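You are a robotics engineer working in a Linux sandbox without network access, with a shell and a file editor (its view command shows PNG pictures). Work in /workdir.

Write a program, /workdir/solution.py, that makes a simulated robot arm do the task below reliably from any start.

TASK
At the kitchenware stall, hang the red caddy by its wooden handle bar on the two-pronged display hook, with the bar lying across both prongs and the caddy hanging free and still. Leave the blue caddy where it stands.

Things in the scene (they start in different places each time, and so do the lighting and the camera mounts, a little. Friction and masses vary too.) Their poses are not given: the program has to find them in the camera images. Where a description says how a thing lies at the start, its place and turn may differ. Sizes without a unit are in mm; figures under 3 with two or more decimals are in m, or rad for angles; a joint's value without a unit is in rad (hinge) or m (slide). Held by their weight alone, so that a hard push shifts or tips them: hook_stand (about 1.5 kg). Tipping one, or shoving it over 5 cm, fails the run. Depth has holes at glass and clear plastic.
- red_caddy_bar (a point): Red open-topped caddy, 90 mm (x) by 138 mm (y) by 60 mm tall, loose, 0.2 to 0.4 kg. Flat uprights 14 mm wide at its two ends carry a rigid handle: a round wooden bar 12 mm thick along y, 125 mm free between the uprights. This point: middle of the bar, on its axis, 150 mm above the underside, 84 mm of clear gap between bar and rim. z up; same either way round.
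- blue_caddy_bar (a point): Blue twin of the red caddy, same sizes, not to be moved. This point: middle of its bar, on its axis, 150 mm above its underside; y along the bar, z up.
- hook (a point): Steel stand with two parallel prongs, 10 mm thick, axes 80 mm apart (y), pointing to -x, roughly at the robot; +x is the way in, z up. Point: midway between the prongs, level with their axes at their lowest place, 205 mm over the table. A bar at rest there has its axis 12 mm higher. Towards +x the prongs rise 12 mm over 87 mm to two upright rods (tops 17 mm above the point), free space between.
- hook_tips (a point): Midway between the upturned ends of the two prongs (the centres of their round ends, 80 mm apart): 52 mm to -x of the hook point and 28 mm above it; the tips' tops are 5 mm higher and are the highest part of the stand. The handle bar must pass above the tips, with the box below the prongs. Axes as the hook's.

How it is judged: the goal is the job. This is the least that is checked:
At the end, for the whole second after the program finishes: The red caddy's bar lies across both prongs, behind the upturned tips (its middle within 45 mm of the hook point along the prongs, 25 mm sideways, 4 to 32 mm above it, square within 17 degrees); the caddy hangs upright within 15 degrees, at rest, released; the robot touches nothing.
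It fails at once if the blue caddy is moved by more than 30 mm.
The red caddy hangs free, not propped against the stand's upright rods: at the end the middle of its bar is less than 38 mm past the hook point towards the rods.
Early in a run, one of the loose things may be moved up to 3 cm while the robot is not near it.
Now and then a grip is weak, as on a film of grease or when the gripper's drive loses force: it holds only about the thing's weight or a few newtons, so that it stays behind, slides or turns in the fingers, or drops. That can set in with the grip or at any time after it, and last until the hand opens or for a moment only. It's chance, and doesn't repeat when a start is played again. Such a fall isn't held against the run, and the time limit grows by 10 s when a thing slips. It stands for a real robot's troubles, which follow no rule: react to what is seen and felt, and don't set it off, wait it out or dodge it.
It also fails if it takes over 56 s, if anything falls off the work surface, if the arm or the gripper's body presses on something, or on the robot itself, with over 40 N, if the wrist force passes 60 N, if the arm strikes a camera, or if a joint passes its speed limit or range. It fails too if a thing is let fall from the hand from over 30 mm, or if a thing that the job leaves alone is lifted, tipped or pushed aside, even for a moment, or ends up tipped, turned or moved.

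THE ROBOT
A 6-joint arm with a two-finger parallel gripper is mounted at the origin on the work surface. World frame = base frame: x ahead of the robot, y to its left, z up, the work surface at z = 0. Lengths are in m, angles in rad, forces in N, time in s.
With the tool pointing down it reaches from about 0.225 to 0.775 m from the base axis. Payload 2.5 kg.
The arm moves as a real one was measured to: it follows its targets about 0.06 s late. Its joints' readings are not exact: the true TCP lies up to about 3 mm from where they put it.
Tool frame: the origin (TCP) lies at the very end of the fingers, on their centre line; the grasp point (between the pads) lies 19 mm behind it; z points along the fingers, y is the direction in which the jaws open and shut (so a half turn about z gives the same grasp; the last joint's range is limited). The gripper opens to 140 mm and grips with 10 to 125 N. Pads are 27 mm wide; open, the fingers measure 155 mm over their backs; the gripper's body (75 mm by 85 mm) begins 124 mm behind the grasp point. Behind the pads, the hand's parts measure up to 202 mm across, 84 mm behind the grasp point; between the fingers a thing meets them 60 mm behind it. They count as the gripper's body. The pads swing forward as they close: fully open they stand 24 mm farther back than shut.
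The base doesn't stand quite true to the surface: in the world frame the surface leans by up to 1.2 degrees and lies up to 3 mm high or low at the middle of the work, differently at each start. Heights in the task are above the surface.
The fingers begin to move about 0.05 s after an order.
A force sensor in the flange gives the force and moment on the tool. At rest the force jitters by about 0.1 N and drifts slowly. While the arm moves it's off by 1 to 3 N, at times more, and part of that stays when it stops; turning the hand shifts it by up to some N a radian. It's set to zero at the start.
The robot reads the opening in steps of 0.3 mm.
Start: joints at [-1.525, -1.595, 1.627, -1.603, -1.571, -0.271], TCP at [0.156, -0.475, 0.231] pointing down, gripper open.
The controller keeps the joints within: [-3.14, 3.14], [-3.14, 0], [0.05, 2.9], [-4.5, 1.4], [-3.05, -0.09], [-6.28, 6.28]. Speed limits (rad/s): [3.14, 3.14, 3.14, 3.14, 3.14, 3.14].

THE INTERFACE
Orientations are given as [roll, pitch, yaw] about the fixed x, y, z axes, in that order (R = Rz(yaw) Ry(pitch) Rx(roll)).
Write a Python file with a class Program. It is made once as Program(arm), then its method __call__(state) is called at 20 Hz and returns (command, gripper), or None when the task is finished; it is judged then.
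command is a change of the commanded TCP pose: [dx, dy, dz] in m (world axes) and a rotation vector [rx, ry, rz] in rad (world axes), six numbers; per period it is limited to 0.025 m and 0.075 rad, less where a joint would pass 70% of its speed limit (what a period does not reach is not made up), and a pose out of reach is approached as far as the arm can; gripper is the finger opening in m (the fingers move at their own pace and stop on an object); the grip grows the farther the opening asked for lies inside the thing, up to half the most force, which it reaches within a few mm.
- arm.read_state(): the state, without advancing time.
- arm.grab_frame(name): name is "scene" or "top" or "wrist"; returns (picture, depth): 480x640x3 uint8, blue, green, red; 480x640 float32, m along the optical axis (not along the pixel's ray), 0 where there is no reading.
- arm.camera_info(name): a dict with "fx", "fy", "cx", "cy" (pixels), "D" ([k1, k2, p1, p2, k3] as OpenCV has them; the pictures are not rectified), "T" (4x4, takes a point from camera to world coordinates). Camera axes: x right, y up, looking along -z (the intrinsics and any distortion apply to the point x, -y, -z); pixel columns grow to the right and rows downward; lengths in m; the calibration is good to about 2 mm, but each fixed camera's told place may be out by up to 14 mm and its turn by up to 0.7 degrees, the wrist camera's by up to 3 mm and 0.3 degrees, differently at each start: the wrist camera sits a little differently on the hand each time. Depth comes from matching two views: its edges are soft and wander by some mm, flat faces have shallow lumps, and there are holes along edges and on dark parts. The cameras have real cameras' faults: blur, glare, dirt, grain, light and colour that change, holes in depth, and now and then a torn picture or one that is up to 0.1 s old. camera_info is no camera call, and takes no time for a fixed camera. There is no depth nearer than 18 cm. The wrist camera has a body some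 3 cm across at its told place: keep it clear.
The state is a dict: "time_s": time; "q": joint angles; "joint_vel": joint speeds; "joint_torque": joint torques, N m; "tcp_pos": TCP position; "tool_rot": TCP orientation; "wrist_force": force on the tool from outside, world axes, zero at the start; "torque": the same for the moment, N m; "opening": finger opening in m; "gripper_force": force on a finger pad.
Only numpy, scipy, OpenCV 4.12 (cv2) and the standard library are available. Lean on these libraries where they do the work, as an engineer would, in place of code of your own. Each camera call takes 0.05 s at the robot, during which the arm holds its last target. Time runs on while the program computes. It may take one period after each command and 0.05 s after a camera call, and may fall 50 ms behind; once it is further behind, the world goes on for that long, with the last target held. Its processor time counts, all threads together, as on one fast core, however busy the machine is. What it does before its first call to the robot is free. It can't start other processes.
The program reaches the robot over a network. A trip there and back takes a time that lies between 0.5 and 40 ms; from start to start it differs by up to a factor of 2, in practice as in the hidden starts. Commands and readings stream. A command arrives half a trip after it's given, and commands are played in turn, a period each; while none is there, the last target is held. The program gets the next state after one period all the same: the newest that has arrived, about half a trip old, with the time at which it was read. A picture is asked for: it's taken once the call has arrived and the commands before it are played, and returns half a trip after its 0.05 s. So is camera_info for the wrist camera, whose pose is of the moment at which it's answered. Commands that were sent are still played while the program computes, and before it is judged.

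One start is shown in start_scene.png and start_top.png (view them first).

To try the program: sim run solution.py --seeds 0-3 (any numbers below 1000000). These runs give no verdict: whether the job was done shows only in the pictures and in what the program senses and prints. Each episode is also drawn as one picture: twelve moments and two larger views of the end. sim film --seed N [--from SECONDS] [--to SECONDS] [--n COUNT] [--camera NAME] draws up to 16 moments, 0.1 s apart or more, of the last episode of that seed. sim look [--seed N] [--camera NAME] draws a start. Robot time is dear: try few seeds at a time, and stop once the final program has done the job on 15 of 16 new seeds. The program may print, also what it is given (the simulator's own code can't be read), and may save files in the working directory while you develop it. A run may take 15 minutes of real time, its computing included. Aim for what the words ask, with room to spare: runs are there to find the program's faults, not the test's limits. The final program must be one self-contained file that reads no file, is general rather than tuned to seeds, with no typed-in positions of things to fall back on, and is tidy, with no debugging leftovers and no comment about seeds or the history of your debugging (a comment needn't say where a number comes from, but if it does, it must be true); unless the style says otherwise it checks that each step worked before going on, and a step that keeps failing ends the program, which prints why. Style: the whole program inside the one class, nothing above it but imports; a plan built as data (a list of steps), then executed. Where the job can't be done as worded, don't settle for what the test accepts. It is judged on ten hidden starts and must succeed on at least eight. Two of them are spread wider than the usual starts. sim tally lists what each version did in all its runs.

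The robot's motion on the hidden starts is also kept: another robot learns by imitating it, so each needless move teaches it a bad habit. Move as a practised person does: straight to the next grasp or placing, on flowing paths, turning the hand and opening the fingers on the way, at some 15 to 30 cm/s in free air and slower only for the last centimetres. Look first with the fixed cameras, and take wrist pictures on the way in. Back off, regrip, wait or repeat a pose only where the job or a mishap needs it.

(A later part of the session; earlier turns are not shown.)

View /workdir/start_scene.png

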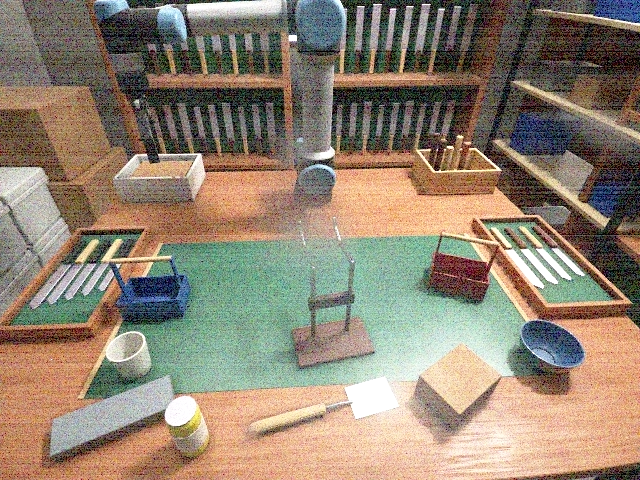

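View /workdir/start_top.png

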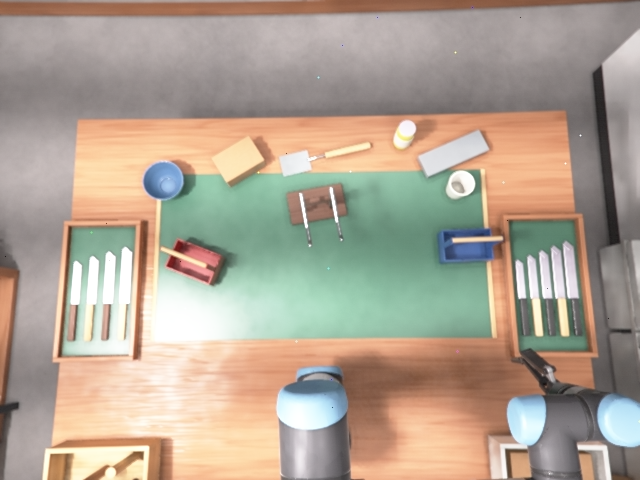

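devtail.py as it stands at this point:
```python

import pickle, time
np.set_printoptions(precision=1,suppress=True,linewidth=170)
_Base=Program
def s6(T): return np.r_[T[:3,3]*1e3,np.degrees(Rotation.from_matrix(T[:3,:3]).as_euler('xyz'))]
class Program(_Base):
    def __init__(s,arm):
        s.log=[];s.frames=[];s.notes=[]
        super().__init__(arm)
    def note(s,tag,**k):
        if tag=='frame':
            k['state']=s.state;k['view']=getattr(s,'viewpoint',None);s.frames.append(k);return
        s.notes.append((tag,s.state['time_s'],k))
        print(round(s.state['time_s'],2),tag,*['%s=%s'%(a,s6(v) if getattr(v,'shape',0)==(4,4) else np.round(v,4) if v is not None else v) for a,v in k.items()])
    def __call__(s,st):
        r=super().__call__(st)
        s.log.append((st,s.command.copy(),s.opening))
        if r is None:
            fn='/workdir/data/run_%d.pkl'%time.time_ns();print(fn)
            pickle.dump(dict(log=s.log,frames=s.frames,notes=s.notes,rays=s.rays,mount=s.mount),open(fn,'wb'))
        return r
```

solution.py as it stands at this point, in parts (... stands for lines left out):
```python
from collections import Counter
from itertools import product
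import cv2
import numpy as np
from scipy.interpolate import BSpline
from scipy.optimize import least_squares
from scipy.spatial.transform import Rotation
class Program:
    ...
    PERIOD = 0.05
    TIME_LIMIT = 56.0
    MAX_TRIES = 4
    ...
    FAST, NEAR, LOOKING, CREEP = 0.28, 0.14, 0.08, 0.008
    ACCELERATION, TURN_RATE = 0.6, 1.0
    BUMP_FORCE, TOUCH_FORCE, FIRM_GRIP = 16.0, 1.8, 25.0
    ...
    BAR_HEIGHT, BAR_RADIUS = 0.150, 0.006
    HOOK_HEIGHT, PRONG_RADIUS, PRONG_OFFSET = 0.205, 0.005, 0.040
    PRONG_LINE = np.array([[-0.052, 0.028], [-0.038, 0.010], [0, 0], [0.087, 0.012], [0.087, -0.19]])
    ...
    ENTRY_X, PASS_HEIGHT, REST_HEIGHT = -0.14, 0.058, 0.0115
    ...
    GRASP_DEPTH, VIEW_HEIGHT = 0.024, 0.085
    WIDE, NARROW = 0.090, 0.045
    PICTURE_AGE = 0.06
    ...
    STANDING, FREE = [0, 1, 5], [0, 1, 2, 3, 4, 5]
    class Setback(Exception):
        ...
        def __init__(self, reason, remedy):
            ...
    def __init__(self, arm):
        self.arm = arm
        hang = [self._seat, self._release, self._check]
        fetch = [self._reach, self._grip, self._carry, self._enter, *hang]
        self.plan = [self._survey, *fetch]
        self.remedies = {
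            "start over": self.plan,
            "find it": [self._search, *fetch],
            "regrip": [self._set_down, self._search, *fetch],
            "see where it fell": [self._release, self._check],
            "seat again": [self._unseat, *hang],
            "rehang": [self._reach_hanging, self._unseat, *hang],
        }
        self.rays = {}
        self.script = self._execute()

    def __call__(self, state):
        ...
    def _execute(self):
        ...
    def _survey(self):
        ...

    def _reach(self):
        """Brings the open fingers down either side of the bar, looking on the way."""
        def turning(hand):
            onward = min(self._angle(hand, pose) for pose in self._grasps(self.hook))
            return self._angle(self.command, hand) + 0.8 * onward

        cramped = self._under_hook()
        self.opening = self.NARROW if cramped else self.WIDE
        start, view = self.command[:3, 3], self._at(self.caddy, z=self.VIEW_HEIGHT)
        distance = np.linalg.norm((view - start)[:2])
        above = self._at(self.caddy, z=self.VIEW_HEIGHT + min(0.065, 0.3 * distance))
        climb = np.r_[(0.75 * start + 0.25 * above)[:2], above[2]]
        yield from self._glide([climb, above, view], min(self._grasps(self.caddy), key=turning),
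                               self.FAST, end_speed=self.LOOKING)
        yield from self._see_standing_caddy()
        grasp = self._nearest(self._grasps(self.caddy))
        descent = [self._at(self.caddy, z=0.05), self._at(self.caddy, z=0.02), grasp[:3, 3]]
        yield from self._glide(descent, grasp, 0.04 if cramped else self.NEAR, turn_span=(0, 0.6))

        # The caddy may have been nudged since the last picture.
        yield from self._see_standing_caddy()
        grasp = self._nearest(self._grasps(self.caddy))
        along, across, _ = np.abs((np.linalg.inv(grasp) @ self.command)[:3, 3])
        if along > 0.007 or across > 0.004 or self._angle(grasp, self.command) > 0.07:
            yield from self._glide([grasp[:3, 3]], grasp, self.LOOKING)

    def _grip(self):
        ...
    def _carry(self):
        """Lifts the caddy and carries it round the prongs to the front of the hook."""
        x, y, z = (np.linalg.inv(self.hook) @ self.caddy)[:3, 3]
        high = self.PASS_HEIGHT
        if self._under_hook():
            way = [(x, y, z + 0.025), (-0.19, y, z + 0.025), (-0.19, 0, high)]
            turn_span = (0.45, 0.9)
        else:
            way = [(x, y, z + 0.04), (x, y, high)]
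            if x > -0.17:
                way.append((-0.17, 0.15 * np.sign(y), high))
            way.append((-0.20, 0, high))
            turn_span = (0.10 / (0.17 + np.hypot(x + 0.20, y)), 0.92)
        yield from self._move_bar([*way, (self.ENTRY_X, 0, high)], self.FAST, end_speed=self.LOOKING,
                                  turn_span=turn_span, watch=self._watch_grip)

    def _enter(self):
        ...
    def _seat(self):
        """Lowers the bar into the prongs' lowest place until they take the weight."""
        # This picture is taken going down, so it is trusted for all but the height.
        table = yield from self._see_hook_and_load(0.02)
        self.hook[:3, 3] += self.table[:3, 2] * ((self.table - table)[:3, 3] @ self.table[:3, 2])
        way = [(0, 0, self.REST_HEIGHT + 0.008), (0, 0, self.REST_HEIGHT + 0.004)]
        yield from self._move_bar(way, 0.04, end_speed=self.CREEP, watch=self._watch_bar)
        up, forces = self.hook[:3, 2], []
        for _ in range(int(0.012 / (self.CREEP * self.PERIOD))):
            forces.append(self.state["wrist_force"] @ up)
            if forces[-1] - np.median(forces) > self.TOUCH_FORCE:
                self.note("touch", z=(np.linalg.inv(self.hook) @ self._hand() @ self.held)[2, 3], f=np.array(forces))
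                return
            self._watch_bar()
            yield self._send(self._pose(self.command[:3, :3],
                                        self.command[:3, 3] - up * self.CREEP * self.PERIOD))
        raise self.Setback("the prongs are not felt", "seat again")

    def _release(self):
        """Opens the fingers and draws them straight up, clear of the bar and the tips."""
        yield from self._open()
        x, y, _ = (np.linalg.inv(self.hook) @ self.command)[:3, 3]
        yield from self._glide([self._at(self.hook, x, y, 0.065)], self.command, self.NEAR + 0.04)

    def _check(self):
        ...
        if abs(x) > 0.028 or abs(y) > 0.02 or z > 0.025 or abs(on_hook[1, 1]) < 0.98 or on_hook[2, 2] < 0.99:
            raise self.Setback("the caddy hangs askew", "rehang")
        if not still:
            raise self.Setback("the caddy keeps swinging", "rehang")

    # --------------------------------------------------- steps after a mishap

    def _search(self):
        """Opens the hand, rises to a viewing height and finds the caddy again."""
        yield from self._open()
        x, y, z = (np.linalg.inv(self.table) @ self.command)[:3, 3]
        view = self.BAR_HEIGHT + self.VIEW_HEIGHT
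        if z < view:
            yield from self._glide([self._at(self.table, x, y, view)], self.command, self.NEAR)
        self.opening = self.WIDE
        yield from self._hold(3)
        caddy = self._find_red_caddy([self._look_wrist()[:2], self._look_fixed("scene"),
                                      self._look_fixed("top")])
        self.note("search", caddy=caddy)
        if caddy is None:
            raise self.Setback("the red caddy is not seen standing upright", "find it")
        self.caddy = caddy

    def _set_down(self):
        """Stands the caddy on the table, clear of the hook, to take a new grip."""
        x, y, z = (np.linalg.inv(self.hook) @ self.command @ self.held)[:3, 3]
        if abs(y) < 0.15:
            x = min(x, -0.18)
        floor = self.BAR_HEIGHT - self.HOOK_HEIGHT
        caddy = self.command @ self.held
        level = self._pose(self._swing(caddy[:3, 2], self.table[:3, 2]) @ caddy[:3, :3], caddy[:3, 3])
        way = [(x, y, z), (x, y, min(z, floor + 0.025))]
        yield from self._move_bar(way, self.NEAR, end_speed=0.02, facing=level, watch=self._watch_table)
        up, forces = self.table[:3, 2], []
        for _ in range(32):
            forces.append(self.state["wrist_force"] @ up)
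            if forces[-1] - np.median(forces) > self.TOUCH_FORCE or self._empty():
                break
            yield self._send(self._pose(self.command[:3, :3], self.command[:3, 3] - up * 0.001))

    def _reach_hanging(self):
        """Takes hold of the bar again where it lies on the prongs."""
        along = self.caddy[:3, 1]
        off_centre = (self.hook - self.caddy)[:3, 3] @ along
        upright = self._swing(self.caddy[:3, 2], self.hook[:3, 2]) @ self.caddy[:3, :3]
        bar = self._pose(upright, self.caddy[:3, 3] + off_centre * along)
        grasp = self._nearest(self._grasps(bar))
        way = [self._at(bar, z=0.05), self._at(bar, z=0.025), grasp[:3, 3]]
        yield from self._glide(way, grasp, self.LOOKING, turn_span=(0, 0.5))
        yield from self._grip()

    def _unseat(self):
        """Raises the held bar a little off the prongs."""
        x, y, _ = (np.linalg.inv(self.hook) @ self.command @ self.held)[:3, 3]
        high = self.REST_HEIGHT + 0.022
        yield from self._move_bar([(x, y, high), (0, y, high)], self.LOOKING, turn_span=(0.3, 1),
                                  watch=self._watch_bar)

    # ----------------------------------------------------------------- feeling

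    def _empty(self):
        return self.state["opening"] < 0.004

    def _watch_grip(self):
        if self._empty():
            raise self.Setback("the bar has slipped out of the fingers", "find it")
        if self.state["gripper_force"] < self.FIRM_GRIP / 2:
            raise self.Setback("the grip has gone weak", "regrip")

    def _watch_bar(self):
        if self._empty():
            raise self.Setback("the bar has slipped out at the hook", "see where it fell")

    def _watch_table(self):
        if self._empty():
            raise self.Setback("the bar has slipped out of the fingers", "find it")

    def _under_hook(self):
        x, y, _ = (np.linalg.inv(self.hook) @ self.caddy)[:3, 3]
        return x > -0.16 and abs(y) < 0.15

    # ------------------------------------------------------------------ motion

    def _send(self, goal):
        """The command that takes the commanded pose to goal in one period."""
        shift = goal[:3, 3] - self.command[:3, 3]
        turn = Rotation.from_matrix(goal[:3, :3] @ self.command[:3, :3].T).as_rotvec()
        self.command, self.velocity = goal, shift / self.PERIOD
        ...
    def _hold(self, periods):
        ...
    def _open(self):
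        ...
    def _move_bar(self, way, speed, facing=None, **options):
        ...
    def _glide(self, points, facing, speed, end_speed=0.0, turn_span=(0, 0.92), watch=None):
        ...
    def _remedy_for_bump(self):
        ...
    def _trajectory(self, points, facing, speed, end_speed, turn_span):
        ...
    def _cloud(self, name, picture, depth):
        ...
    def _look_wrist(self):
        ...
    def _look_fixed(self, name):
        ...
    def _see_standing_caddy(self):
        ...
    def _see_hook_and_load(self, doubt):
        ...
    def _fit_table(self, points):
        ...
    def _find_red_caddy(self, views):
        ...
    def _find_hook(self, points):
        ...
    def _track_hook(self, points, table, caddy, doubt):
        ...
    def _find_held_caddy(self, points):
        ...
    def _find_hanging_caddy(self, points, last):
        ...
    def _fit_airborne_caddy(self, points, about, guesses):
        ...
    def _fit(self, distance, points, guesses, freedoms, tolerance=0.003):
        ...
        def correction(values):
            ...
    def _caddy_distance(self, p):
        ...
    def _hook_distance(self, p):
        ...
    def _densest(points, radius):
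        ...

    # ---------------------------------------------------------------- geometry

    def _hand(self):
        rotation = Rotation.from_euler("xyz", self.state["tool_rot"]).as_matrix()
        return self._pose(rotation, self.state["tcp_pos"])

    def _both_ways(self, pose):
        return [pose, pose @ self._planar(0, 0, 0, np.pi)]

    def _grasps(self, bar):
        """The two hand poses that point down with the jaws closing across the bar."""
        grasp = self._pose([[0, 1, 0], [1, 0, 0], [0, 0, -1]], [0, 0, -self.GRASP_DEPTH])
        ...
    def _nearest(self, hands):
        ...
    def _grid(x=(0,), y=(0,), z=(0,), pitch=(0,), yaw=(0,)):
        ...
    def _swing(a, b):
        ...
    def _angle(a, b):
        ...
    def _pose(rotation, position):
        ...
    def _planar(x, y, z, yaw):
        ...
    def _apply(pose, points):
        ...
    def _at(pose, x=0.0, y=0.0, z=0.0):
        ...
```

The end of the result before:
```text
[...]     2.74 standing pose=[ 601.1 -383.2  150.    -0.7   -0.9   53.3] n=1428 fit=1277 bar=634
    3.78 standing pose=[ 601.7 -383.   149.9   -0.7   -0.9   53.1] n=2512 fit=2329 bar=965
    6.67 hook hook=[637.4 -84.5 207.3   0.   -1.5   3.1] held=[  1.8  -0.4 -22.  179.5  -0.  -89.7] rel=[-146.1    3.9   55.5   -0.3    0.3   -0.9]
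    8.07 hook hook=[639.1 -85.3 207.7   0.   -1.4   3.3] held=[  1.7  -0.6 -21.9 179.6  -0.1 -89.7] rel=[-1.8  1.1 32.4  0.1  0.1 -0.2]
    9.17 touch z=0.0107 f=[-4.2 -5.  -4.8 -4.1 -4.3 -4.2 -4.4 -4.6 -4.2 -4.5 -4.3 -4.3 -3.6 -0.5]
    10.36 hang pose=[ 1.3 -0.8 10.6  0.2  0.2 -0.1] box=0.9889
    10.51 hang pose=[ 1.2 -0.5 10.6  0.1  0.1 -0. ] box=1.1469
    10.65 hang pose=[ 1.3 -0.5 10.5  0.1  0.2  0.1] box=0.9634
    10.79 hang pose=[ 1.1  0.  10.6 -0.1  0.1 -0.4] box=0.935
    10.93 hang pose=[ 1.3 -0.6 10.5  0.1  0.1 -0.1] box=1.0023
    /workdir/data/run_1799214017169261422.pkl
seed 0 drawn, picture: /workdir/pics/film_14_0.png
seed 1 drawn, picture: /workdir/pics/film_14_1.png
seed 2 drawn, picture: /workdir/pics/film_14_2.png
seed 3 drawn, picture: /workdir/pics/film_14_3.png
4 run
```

```bash
cd /workdir; cat > fault.py <<'E'

_Dev=Program
class Program(_Dev):
    n=0
    def __call__(s,st):
        if 0<s.n<8:
            s.n+=1
            if s.n>3: st=dict(st,opening=0.0)
            st=dict(st,gripper_force=60.)
        r=super().__call__(st)
        if s.n==0 and s.held is not None:
            x,y,z=(np.linalg.inv(s.hook)@s.command@s.held)[:3,3]
            if COND: s.n=1;print('DROP',st['time_s'],x,y,z)
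        if r is not None and 0<s.n<4: r=(r[0],max(r[1],0.03))
        return r
E
mk(){ (cat solution.py devtail.py; sed "s/COND/$2/" fault.py) > $1; }
mk f1.py "abs(y)<0.2 and z>0.04"; mk f2.py "abs(y)<0.03 and x>-0.085"; mk f3.py "abs(y)<0.03 and x>-0.025"
for i in 1 2 3; do sim run f$i.py --seeds $((i+3)) | grep -v " air \| track \|hookfit"; done
```

```text
seed 4: ran (16.1 s, 0.05 s of it while the program computed)
  peaks (forces smoothed over 0.04 s; joint_speed as a share of its limit): {'wrist_N': 4.52, 'joint_speed': 0.49}
  printed:
    0.14 red pose=[ 589.7 -309.8  151.3    0.3    0.6   58.1] n=772 fit=712 high=95
    0.14 red pose=[ 576.  -314.6  151.5    0.3    0.6   56.8] n=282 fit=228 high=6
    0.14 survey caddy=[ 589.7 -309.8  151.3    0.3    0.6   58.1] hook=[642.9 -13.5 203.9  -0.5   0.5 -14.7]
    2.63 standing pose=[ 587.6 -312.   153.3    0.5    0.7   57.8] n=1587 fit=1320 bar=653
    3.62 standing pose=[ 588.  -311.9  150.7    0.4    0.7   57.8] n=2569 fit=2213 bar=881
    DROP 5.4667 -0.11157628796781542 -0.1930614248528407 0.05799999999999998
    5.6 s, carry: the bar has slipped out of the fingers; next: find it.
    6.09 red pose=[ 437.7 -152.8  151.7   -0.1    0.8   20.7] n=4215 fit=980 high=21
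    6.09 red pose=[ 458.6 -151.6  151.4   -0.1    0.8   21. ] n=489 fit=362 high=0
    6.09 search caddy=None
    6.1 s, search: the red caddy is not seen standing upright; next: find it.
    6.51 red pose=[ 471.  -148.2  151.2   -0.1    0.8   20.4] n=2493 fit=2464 high=670
    6.51 red pose=[ 469.2 -146.5  151.2   -0.1    0.8   20.9] n=413 fit=395 high=31
    6.51 search caddy=[ 471.  -148.2  151.2   -0.1    0.8   20.4]
    7.08 standing pose=[ 469.7 -147.1  153.    -0.2    0.6   20.5] n=1508 fit=1322 bar=676
    8.1 standing pose=[ 469.6 -147.4  153.4   -0.2    0.6   20.5] n=2410 fit=2236 bar=895
    10.57 hook hook=[646.5  -9.8 206.1  -0.5   0.2 -13.7] held=[  1.8  -0.5 -22.6 179.5   0.  -90. ] rel=[-147.9   -3.7   54.4   -0.4    0.3   -1. ]
    12.0 hook hook=[647.3 -11.9 203.3  -0.5   0.4 -13.5] held=[  1.8  -0.3 -22.6 179.6  -0.  -90.4] rel=[-1.8  1.8 35.3  0.1  0.   0.2]
    13.1 touch z=0.0107 f=[-3.4 -3.2 -3.4 -3.  -2.5 -2.3 -2.4 -2.8 -2.6 -2.6 -2.6 -2.3 -0.9  1.1]
    14.28 hang pose=[ 1.   0.3 10.6  0.   0.1 -0.2] box=0.9018
    14.4 hang pose=[ 1.2  0.1 10.8 -0.   0.1 -0.4] box=1.0446
    14.53 hang pose=[ 1.1 -0.1 10.8 -0.   0.1 -0.2] box=0.9135
    14.66 hang pose=[ 1.   0.  10.8 -0.1  0.  -0.3] box=0.9353
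    14.79 hang pose=[ 1.   0.2 10.7 -0.2  0.  -0.4] box=1.0124
    The red caddy hangs still on the hook.
    /workdir/data/run_1799214051190549626.pkl
seed 4 drawn, picture: /workdir/pics/film_15_4.png
1 run
seed 5: ran (19.17 s, 0.07 s of it while the program computed)
  peaks (forces smoothed over 0.04 s; joint_speed as a share of its limit): {'wrist_N': 34.53, 'joint_speed': 0.28}
  printed:
    0.14 red pose=[509.1 348.4 152.9   0.1  -0.7  78.1] n=364 fit=331 high=63
    0.14 red pose=[505.5 356.  153.    0.1  -0.7  77. ] n=198 fit=159 high=3
    0.14 survey caddy=[509.1 348.4 152.9   0.1  -0.7  78.1] hook=[585.7  26.8 203.7   0.8   0.1  -7.3]
    4.17 standing pose=[527.2 341.4 150.1  -0.   -0.9  78.5] n=1461 fit=1294 bar=656
    5.24 standing pose=[526.3 339.4 156.3  -0.1  -0.9  78.4] n=2442 fit=2259 bar=877
    8.53 hook hook=[581.6  34.  206.5   0.7  -0.2  -7.1] held=[   2.2    0.4  -29.2 -179.7   -0.3  -89.6] rel=[-140.7   -8.9   54.6    0.4    0.6   -0.4]
    DROP 8.875 -0.08357058097837027 -1.6046192152785466e-17 0.05800000000000001
    9.0 s, enter: the bar has slipped out at the hook; next: see where it fell.
    10.4 s, check: the caddy is not on the hook; next: find it.
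    10.67 red pose=[512.4  12.2 150.9  -0.7   0.1 170.8] n=1931 fit=1892 high=511
    10.67 red pose=[520.1   9.1 150.9  -0.7   0.2 171.8] n=305 fit=272 high=36
    10.67 search caddy=[512.4  12.2 150.9  -0.7   0.1 170.8]
    11.56 standing pose=[511.3   8.5 147.   -0.7   0.  170.8] n=1168 fit=1017 bar=582
    12.5 s, reach: the hand has bumped into something; next: find it.
    12.93 red pose=[512.1  11.7 147.   -0.7   0.  170.9] n=2010 fit=1951 high=643
    12.93 red pose=[518.7   9.3 147.   -0.7   0.1 173.5] n=293 fit=254 high=34
    12.93 search caddy=[512.1  11.7 147.   -0.7   0.  170.9]
    13.22 standing pose=[511.7  12.1 150.5  -0.7   0.  170.9] n=1477 fit=1296 bar=616
    14.1 s, reach: the hand has bumped into something; next: find it.
    14.66 red pose=[512.2  11.7 150.5  -0.7   0.  170.8] n=2086 fit=2040 high=644
    14.66 red pose=[518.5   8.7 150.4  -0.7   0.  172.4] n=300 fit=255 high=35
    14.66 search caddy=[512.2  11.7 150.5  -0.7   0.  170.8]
    14.94 standing pose=[511.8  12.2 150.5  -0.7   0.1 171. ] n=1451 fit=1279 bar=632
    15.9 s, reach: the hand has bumped into something; next: find it.
    16.48 red pose=[511.5  11.9 150.5  -0.7   0.1 171.4] n=2019 fit=1984 high=679
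    16.48 red pose=[519.4   9.3 150.5  -0.7   0.1 172.1] n=312 fit=263 high=33
    16.48 search caddy=[511.5  11.9 150.5  -0.7   0.1 171.4]
    16.8 standing pose=[511.8  12.1 150.5  -0.7   0.1 171.6] n=1490 fit=1288 bar=635
    Giving up, step 'reach' keeps failing: the hand has bumped into something.
    /workdir/data/run_1799214078318402459.pkl
seed 5 drawn, picture: /workdir/pics/film_16_5.png
1 run
seed 6: stopped at 14.11 s: the program stopped with an error, or used up its computing time (14.11 s)
  peaks (forces smoothed over 0.04 s; joint_speed as a share of its limit): {'wrist_N': 5.0, 'joint_speed': 0.52}
  printed:
    Traceback (most recent call last):
      File "/workdir/f3.py", line 702, in __call__
        r=super().__call__(st)
      File "/workdir/f3.py", line 691, in __call__
        pickle.dump(dict(log=s.log,frames=s.frames,notes=s.notes,rays=s.rays,mount=s.mount),open(fn,'wb'))
        ~~~~~~~~~~~^^^^^^^^^^^^^^^^^^^^^^^^^^^^^^^^^^^^^^^^^^^^^^^^^^^^^^^^^^^^^^^^^^^^^^^^^^^^^^^^^^^^^^^
    OSError: [Errno 27] File too large
    0.15 red pose=[504.9 368.1 154.7   0.6  -0.4 117. ] n=405 fit=350 high=45
    0.15 red pose=[491.4 376.1 154.9   0.6  -0.4 118.3] n=319 fit=261 high=10
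    0.15 survey caddy=[504.9 368.1 154.7   0.6  -0.4 117. ] hook=[553.5   4.9 208.8  -0.    0.7  -5.9]
    4.19 standing pose=[486.3 364.4 158.4   0.3  -0.2 119. ] n=1493 fit=1303 bar=663
    5.22 standing pose=[485.2 365.4 157.9   0.3  -0.2 118.5] n=2510 fit=2340 bar=971
    8.16 hook hook=[549.8   7.5 211.   -0.1   0.4  -4.2] held=[   1.6    0.5  -21.6 -179.5    0.4   90.1] rel=[-142.6    1.1   54.4    0.5   -0.7  178.7]
    DROP 8.9583 -0.021963857104294975 5.421010862427522e-18 0.058000000000000045
    9.1 s, enter: the bar has slipped out at the hook; next: see where it fell.
    10.05 hang pose=[11.5 -0.5 10.3 -0.1  1.1  1.8] box=9.3132
    10.18 hang pose=[11.7 -0.8 10.3  0.   1.5  1.5] box=8.7853
    10.32 hang pose=[11.9 -0.5 10.4 -0.2  0.3  1.4] box=11.3163
    10.45 hang pose=[11.5 -0.3 10.3 -0.2 -1.5  1.6] box=14.3994
    10.58 hang pose=[11.6 -0.2 10.2 -0.2 -1.3  1.4] box=14.0754
    10.72 hang pose=[11.6 -0.8 10.3 -0.1  0.   1.5] box=11.5974
    10.86 hang pose=[11.7 -0.5 10.3 -0.2  1.4  1.4] box=9.109
    10.99 hang pose=[11.8 -0.7 10.2  0.   0.   1.5] box=11.7209
    11.12 hang pose=[11.6 -0.8 10.4 -0.  -1.5  1.6] box=14.4952
    11.26 hang pose=[11.6 -0.6 10.3 -0.  -1.2  1.5] box=13.7889
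    11.39 hang pose=[11.7 -0.5 10.3 -0.1  0.   1.6] box=11.6384
    11.53 hang pose=[12.  -0.4 10.3 -0.2  1.   1.4] box=10.0957
    11.67 hang pose=[11.6 -0.4 10.3 -0.1  0.5  1.6] box=10.5778
    11.8 hang pose=[11.6 -0.9 10.3 -0.1 -0.9  1.5] box=13.2624
    11.93 hang pose=[11.5 -0.8 10.2 -0.1 -1.3  1.6] box=13.9781
    12.07 hang pose=[11.6 -0.3 10.3 -0.2 -0.6  1.5] box=12.815
    12.2 hang pose=[11.5 -0.5 10.3 -0.2  0.4  1.6] box=10.7427
    12.34 hang pose=[11.7 -0.4 10.3 -0.2  0.7  1.7] box=10.3128
    12.47 hang pose=[11.5 -0.7 10.3 -0.  -0.4  1.4] box=12.2233
    12.61 hang pose=[11.5 -0.5 10.4 -0.2 -0.8  1.4] box=13.0541
    12.74 hang pose=[11.7 -0.9 10.2  0.  -0.9  1.5] box=13.502
    12.88 hang pose=[11.7 -0.7 10.3 -0.   0.2  1.4] box=11.2926
    13.01 hang pose=[11.7 -0.7 10.3 -0.1  0.5  1.5] box=10.7163
    13.15 hang pose=[11.7 -1.  10.3 -0.2  0.1  1.5] box=11.6283
    13.28 hang pose=[11.6 -0.6 10.4 -0.1 -0.7  1.6] box=12.9081
    13.42 hang pose=[11.5 -0.5 10.4 -0.1 -0.7  1.5] box=12.7933
    13.55 hang pose=[11.6 -0.5 10.3 -0.1 -0.3  1.4] box=12.1359
    13.68 hang pose=[11.6 -0.7 10.3 -0.2  0.   1.8] box=11.4971
    13.82 hang pose=[11.6 -0.6 10.3 -0.   0.1  1.3] box=11.3729
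    13.96 hang pose=[11.6 -0.6 10.2 -0.2 -0.1  1.6] box=11.8448
    14.09 hang pose=[11.6 -0.9 10.3 -0.2 -0.3  1.7] box=12.0784
    The red caddy hangs still on the hook.
    /workdir/data/run_1799214105775283778.pkl
seed 6 drawn, picture: /workdir/pics/film_17_6.png
1 run
```

View /workdir/pics/film_16_5.png

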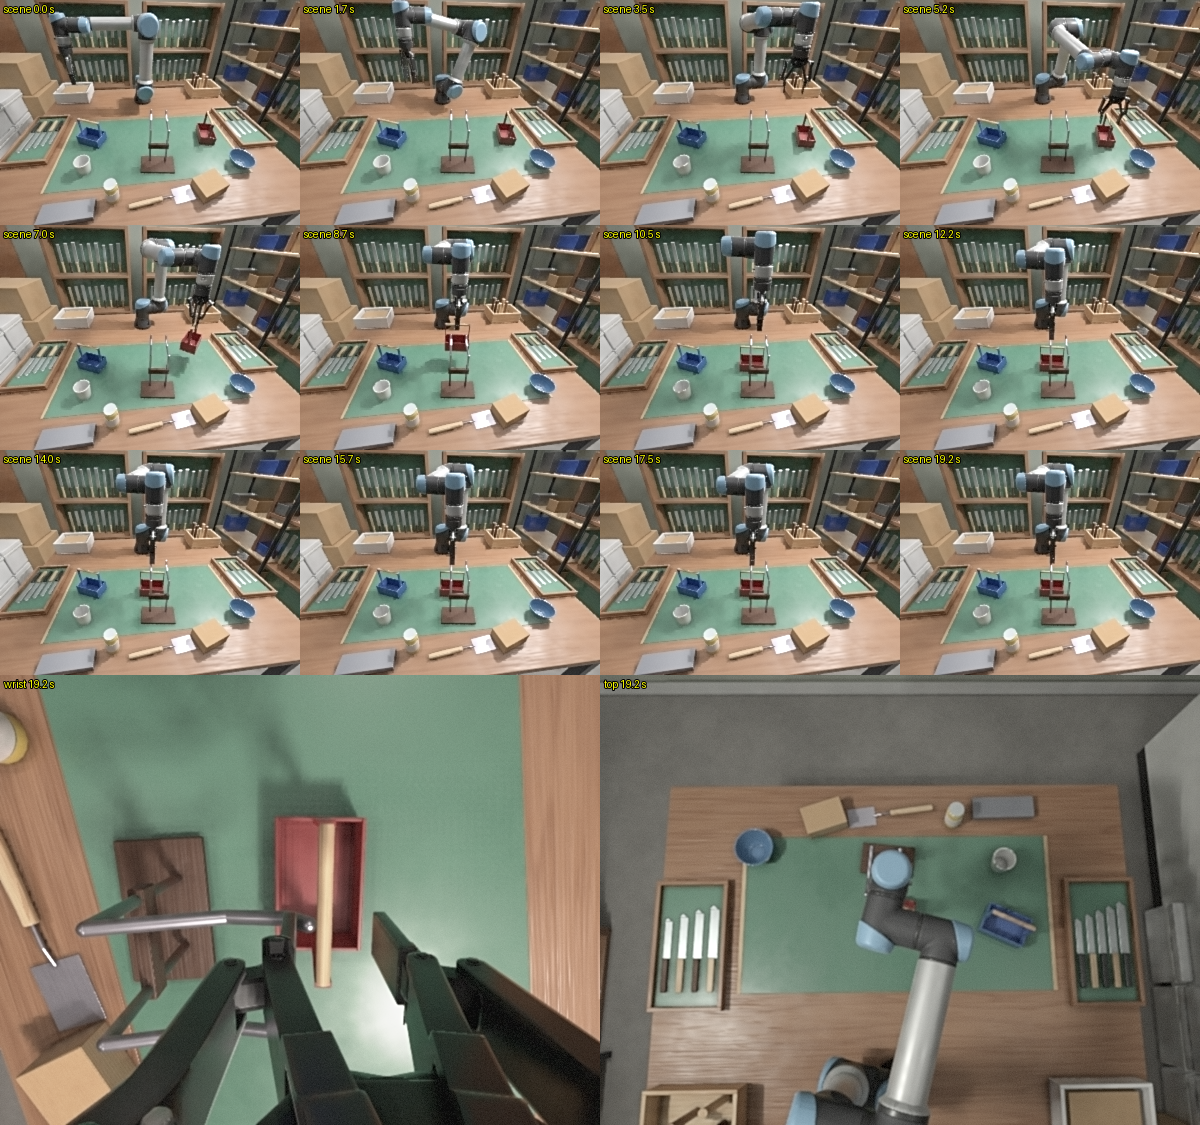

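```bash
cd /workdir; python3 - <<'E'
s=open('solution.py').read()
def rep(a,b):
    global s
    assert s.count(a)==1,a
    s=s.replace(a,b)
def cut(a,b,new):
    global s
    i=s.index(a);j=s.index(b,i);s=s[:i]+new+s[j:]
rep('''            "see where it fell"''','''            "draw it out": [self._reach_under_hook, self._grip, self._set_down, self._search, *fetch],
            "see where it fell"''')
rep('[self._reach_hanging, self._unseat','[self._reach_hanging, self._grip, self._unseat')
rep('''turn_span=(0, 0.5))
        yield from self._grip()
''','''turn_span=(0, 0.5))
''')
rep('''        cramped = self._under_hook()
        self.opening = self.NARROW if cramped else self.WIDE
''','''        self.opening = self.WIDE
''')
rep("0.04 if cramped else self.NEAR","self.NEAR")
cut('''        if self._under_hook():
            way''','''        yield from self._move_bar([*way''','''        way = [(x, y, z + 0.04), (x, y, high)]
        if x > -0.16:
            way.append((-0.17, 0.15 * np.sign(y), high))
        way.append((-0.20, 0, high))
        turn_span = (0.10 / (0.17 + np.hypot(x + 0.20, y)), 0.92)
''')
cut('    def _search','    def _reach_hanging','''    def _search(self):
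        """Opens the hand, draws it back to a viewing height and finds the caddy again."""
        yield from self._open()
        height = (np.linalg.inv(self.table) @ self.command)[2, 3]
        clear = self.HOOK_HEIGHT + 0.06 if self._by_hook(self.command) else self.BAR_HEIGHT + self.VIEW_HEIGHT
        if height < clear - 0.005:
            back = (clear - height) / self.command[2, 2]
            yield from self._glide([self._at(self.command, z=back)], self.command, self.NEAR)
        self.opening, last = self.WIDE, None
        for _ in range(8):  # A fallen caddy rocks for a moment: two looks must agree.
            yield from self._hold(1)
            caddy = self._find_red_caddy([self._look_wrist()[:2]])
            if caddy is None:
                caddy = self._find_red_caddy([self._look_fixed("scene"), self._look_fixed("top")])
            self.note("search", caddy=caddy)
            if caddy is not None and last is not None and np.linalg.norm((caddy - last)[:3, 3]) < 0.004:
                self.caddy = caddy
                if self._by_hook(caddy):
                    raise self.Setback("the caddy stands under the prongs", "draw it out")
                return
            last = caddy
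        raise self.Setback("the red caddy is not seen standing upright", "find it")

    def _reach_under_hook(self):
        """Reaches the bar between or beside the prongs, leaning the hand if that gives room."""
        x = np.arange(-0.055, 0.09, 0.004)
        z = np.interp(x, *self.PRONG_LINE[:4].T)
        prongs = self._apply(self.hook, np.vstack([np.column_stack([x, np.full_like(x, y), z])
                                                   for y in (-self.PRONG_OFFSET, self.PRONG_OFFSET)]))

        def room(hand):
            x, y, z = self._apply(np.linalg.inv(hand), prongs).T
            half_width = np.interp(-z, [0, 0.05, 0.10], [0.035, 0.045, 0.08])
            return np.maximum(np.abs(x) - 0.02, np.abs(y) - half_width).min() - self.PRONG_RADIUS

        def merit(hand):
            off_centre = abs((np.linalg.inv(self.caddy) @ hand)[1, 3])
            return min(room(hand), 0.02) - 0.03 * (1 + hand[2, 2]) - 0.05 * off_centre

        bars = self.caddy @ self._grid(y=np.arange(-0.04, 0.041, 0.005), pitch=np.arange(-0.75, 0.76, 0.15))
        grasp = max((self._nearest(self._grasps(bar)) for bar in bars), key=merit)
        self.note("under", grasp=np.linalg.inv(self.caddy) @ grasp, room=room(grasp))
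        if room(grasp) < 0.002:
            raise self.Setback("the prongs leave no room for the fingers", "find it")
        self.opening = self.NARROW
        clear = (self.HOOK_HEIGHT + 0.06 - self.BAR_HEIGHT + self.GRASP_DEPTH) / grasp[2, 2]
        yield from self._glide([self._at(grasp, z=clear)], grasp, self.NEAR)
        yield from self._glide([grasp[:3, 3]], grasp, self.LOOKING)

    def _set_down(self):
        """Stands the caddy on the table, clear of the hook, to take a new grip."""
        caddy = self.command @ self.held
        x, y, z = (np.linalg.inv(self.hook) @ caddy)[:3, 3]
        standing = self.BAR_HEIGHT - self.HOOK_HEIGHT
        way = [(x, y, min(z, standing + 0.025))]
        if self._by_hook(caddy):
            z = max(z, standing + 0.008)
            way = [(x, y, z), (x - 0.01, y, z), (-0.18, y, z), (-0.18, y, min(z, standing + 0.025))]
        yield from self._move_bar(way, self.NEAR, end_speed=0.02, facing=self._upright(caddy),
                                  watch=self._watch_loss)
        yield from self._feel_down(0.032, 0.02)

''')
cut("        up, forces = self.hook[:3, 2], []","    def _release",'''        if not (yield from self._feel_down(0.012, self.CREEP)):
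            self._watch_bar()
            raise self.Setback("the prongs are not felt", "seat again")
        self.note("touch", z=(np.linalg.inv(self.hook) @ self._hand() @ self.held)[2, 3])

''')
rep('''        upright = self._swing(self.caddy[:3, 2], self.hook[:3, 2]) @ self.caddy[:3, :3]
        bar = self._pose(upright, self.caddy[:3, 3] + off_centre * along)
''','''        bar = self._upright(self.caddy) @ self._planar(0, off_centre, 0, 0)
''')
rep('''        along = self.caddy[:3, 1]
        off_centre = (self.hook - self.caddy)[:3, 3] @ along
''','''        off_centre = (np.linalg.inv(self.caddy) @ self.hook)[1, 3]
''')
cut("    def _watch_grip","    # ------------------------------------------------------------------ motion",'''    def _watch_loss(self):
        if self._empty():
            raise self.Setback("the bar has slipped out of the fingers", "find it")

    def _watch_grip(self):
        self._watch_loss()
        if self.state["gripper_force"] < self.FIRM_GRIP / 2:
            raise self.Setback("the grip has gone weak", "regrip")

    def _watch_bar(self):
        if self._empty():
            raise self.Setback("the bar has slipped out at the hook", "see where it fell")

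    def _feel_down(self, reach, speed):
        """Lowers the held caddy by up to reach; true as soon as something takes its weight."""
        up, forces = self.table[:3, 2], []
        for _ in range(round(reach / (speed * self.PERIOD))):
            forces.append(self.state["wrist_force"] @ up)
            if self._empty():
                return False
            if forces[-1] - np.median(forces) > self.TOUCH_FORCE:
                return True
            yield self._send(self._pose(self.command[:3, :3], self.command[:3, 3] - up * speed * self.PERIOD))
        return False

''')
rep('''    def _both_ways''','''    def _by_hook(self, pose):
        """Whether a hand or a caddy at this place would be hemmed in by the prongs."""
        x, y, _ = (np.linalg.inv(self.hook) @ pose)[:3, 3]
        return -0.15 < x < 0.2 and abs(y) < 0.15

    def _upright(self, pose):
        return self._pose(self._swing(pose[:3, 2], self.table[:3, 2]) @ pose[:3, :3], pose[:3, 3])

    def _both_ways''')
rep("if x > -0.16:","if x > -0.15:")
open('solution.py','w').write(s)
E
sed -i "s/s.frames.append(k);return/s.frames.append(k) if len(s.frames)<14 else 0;return/" devtail.py
cat > mk.sh <<'E'
cat solution.py devtail.py > dev.py
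mk(){ (cat solution.py devtail.py; sed "s/COND/$2/" fault.py) > $1; }
mk f1.py "abs(y)<0.2 and z>0.04"; mk f2.py "abs(y)<0.03 and x>-0.085"; mk f3.py "abs(y)<0.03 and x>-0.025"
E
bash mk.sh; sim run f2.py --seeds 5 | grep -v " air \| track \|hookfit\| red pose"; sim run dev.py --seeds 10-15 | grep -v " air \| track \|hookfit\| red pose\| hang \|standing pose\|survey c"
```

```text
seed 5: ran (25.35 s, 0.11 s of it while the program computed)
  peaks (forces smoothed over 0.04 s; joint_speed as a share of its limit): {'wrist_N': 32.57, 'joint_speed': 0.28}
  printed:
    0.14 survey caddy=[509.1 348.4 152.9   0.1  -0.7  78.1] hook=[585.7  26.8 203.7   0.8   0.1  -7.3]
    4.16 standing pose=[526.7 338.5 157.5  -0.   -0.9  78.6] n=1510 fit=1354 bar=672
    5.18 standing pose=[526.7 339.3 155.1  -0.1  -0.9  78.3] n=2343 fit=2182 bar=876
    8.47 hook hook=[573.2  35.9 206.6   0.7  -0.2  -7. ] held=[  1.    0.3 -21.3 179.8   0.3 -89.7] rel=[-132.    -8.    55.2   -0.1   -0.    -0.3]
    DROP 8.7667 -0.08226406652097884 2.1033522146218786e-17 0.05799999999999998
    8.9 s, enter: the bar has slipped out at the hook; next: see where it fell.
    10.2 s, check: the caddy is not on the hook; next: find it.
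    10.41 search caddy=[506.2  47.9 151.5  -0.7   0.2 173.6]
    10.54 search caddy=[506.5  48.5 151.5  -0.7   0.2 174.5]
    10.5 s, search: the caddy stands under the prongs; next: draw it out.
    10.54 under grasp=[ -0.   5. -24. 180.   0.  90.] room=0.0139
    15.97 search caddy=[395.9  61.  151.1   0.7  -0.2  -6. ]
    16.11 search caddy=[405.1  58.2 151.1  -0.7   0.2 173.9]
    16.39 search caddy=[396.   62.1 151.1  -0.7   0.2 174.5]
    16.52 search caddy=[396.1  61.8 151.1  -0.7   0.2 174.5]
    16.81 standing pose=[396.   62.7 151.2  -0.8   0.2 174.7] n=1487 fit=1306 bar=636
    17.88 standing pose=[395.6  62.5 148.8  -0.7   0.2 174.4] n=2377 fit=2213 bar=884
    19.81 hook hook=[572.8  36.  206.8   0.7  -0.2  -7.1] held=[  2.7   0.3 -23.3 179.6  -0.   90.1] rel=[-145.8   -2.8   59.4   -0.4   -0.1 -179.7]
    21.19 hook hook=[574.5  35.  203.8   0.7  -0.1  -7.2] held=[  2.5   0.5 -23.1 179.7   0.1  90.1] rel=[  -2.5    1.1   35.     0.1   -0.  -179.9]
    22.34 touch z=0.0103
    23.52 hang pose=[ 1.1  0.1 10.5  0.   0.2  0.5] box=0.8127
    23.66 hang pose=[ 1.2 -0.2 10.4  0.2  0.3  0.3] box=0.5645
    23.78 hang pose=[ 1.3  0.2 10.4  0.1  0.3  0.2] box=0.7567
    23.91 hang pose=[ 1.3  0.5 10.2  0.1  0.2  0.4] box=0.8975
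    24.04 hang pose=[ 1.5  0.7 10.2 -0.1  0.4  0.4] box=0.6422
    The red caddy hangs still on the hook.
    /workdir/data/run_1799214196441087677.pkl
seed 5 drawn, picture: /workdir/pics/film_18_5.png
1 run
seed 10: ran (12.39 s, 0.06 s of it while the program computed)
  peaks (forces smoothed over 0.04 s; joint_speed as a share of its limit): {'wrist_N': 4.6, 'joint_speed': 0.45}
  printed:
    6.98 hook hook=[635.1 -58.4 206.1   0.    0.4 -11.8] held=[  1.6  -2.1 -22.2 179.9  -0.6 -90.4] rel=[-131.2   -6.7   57.     0.1    0.8   -0.4]
    8.26 hook hook=[636.3 -59.9 206.   -0.    0.5 -11.8] held=[  1.5  -2.1 -22.1 179.9  -0.7 -90.3] rel=[-1.8  1.3 32.5  0.   0.1 -0.1]
    9.41 touch z=0.0102
    The red caddy hangs still on the hook.
    /workdir/data/run_1799214216651767953.pkl
seed 11: ran (13.37 s, 0.12 s of it while the program computed)
  peaks (forces smoothed over 0.04 s; joint_speed as a share of its limit): {'wrist_N': 5.12, 'joint_speed': 0.43}
  printed:
    7.57 hook hook=[566.6 117.  204.2  -0.3  -1.1 -15.7] held=[   2.4    0.5  -21.7 -179.7    0.5  -89.6] rel=[-154.8  -10.9   51.9    0.6   -1.3  179.1]
    9.06 hook hook=[564.3 116.1 204.   -0.3  -1.  -15.8] held=[   2.1    0.8  -21.5 -179.9    0.7  -90.1] rel=[   1.8    1.1   32.4   -0.1   -0.2 -179.5]
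    10.26 touch z=0.0094
    The red caddy hangs still on the hook.
    /workdir/data/run_1799214214331126203.pkl
seed 12: ran (12.99 s, 0.05 s of it while the program computed)
  peaks (forces smoothed over 0.04 s; joint_speed as a share of its limit): {'wrist_N': 3.81, 'joint_speed': 0.46}
  printed:
    7.27 hook hook=[680.3 179.9 211.1  -0.5  -1.3 -10.6] held=[  2.2  -1.  -21.2 179.9  -0.1 -89.5] rel=[-151.6    0.6   50.2   -1.3   -1.7   -0.5]
    8.7 hook hook=[681.5 178.5 211.   -0.4  -1.2 -10.8] held=[  1.9  -0.8 -20.9 179.5  -0.1 -89.7] rel=[-1.9  1.4 32.6 -0.5 -0.   0.4]
    9.95 touch z=0.0093
    The red caddy hangs still on the hook.
    /workdir/data/run_1799214215459389240.pkl
seed 13: ran (13.77 s, 0.05 s of it while the program computed)
  peaks (forces smoothed over 0.04 s; joint_speed as a share of its limit): {'wrist_N': 4.94, 'joint_speed': 0.53}
  printed:
    8.16 hook hook=[623.8  32.9 206.5   0.    0.5  16.1] held=[   1.4    1.3  -21.8 -179.8   -0.3   90. ] rel=[-165.9   25.    51.4    0.2    0.   179.4]
    9.74 hook hook=[625.3  32.  207.2   0.1   0.5  16.1] held=[  1.7   1.3 -22.  180.   -0.2  90. ] rel=[ -1.5   1.1  32.1  -0.2  -0.1 179.9]
    10.74 touch z=0.011
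    The red caddy hangs still on the hook.
    /workdir/data/run_1799214216019503651.pkl
seed 14: ran (11.91 s, 0.06 s of it while the program computed)
  peaks (forces smoothed over 0.04 s; joint_speed as a share of its limit): {'wrist_N': 4.72, 'joint_speed': 0.24}
  printed:
    6.08 hook hook=[ 509.5 -148.6  208.5   -0.9   -0.7    8.3] held=[  1.3   0.3 -21.5 179.8   0.2 -89.9] rel=[-137.7   -7.    56.8    0.    -0.1   -1.9]
    7.42 hook hook=[ 511.7 -149.3  206.2   -0.9   -0.7    8.7] held=[  0.8  -0.1 -21.3 179.5   0.2 -89.8] rel=[-2.   1.7 34.8 -0.2  0.  -0.5]
    8.53 touch z=0.0103
    The red caddy hangs still on the hook.
    /workdir/data/run_1799214230139579070.pkl
seed 15: ran (12.73 s, 0.05 s of it while the program computed)
  peaks (forces smoothed over 0.04 s; joint_speed as a share of its limit): {'wrist_N': 3.91, 'joint_speed': 0.3}
  printed:
    7.21 hook hook=[697.5  75.5 209.2   1.   -0.4 -15.5] held=[  1.6  -3.6 -22.1 179.9   1.1  90.5] rel=[-149.5   -9.3   57.1    0.1   -1.6  178.7]
    8.62 hook hook=[697.3  73.8 208.7   1.   -0.3 -15.4] held=[  1.5  -3.4 -22.2 180.    1.1  90.2] rel=[  -0.8    1.7   32.9    0.    -0.  -179.7]
    9.78 touch z=0.0103
    The red caddy hangs still on the hook.
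    /workdir/data/run_1799214229900760209.pkl
seed 10 drawn, picture: /workdir/pics/film_24_10.png
seed 11 drawn, picture: /workdir/pics/film_24_11.png
seed 12 drawn, picture: /workdir/pics/film_24_12.png
seed 13 drawn, picture: /workdir/pics/film_24_13.png
seed 14 drawn, picture: /workdir/pics/film_24_14.png
seed 15 drawn, picture: /workdir/pics/film_24_15.png
6 run
```

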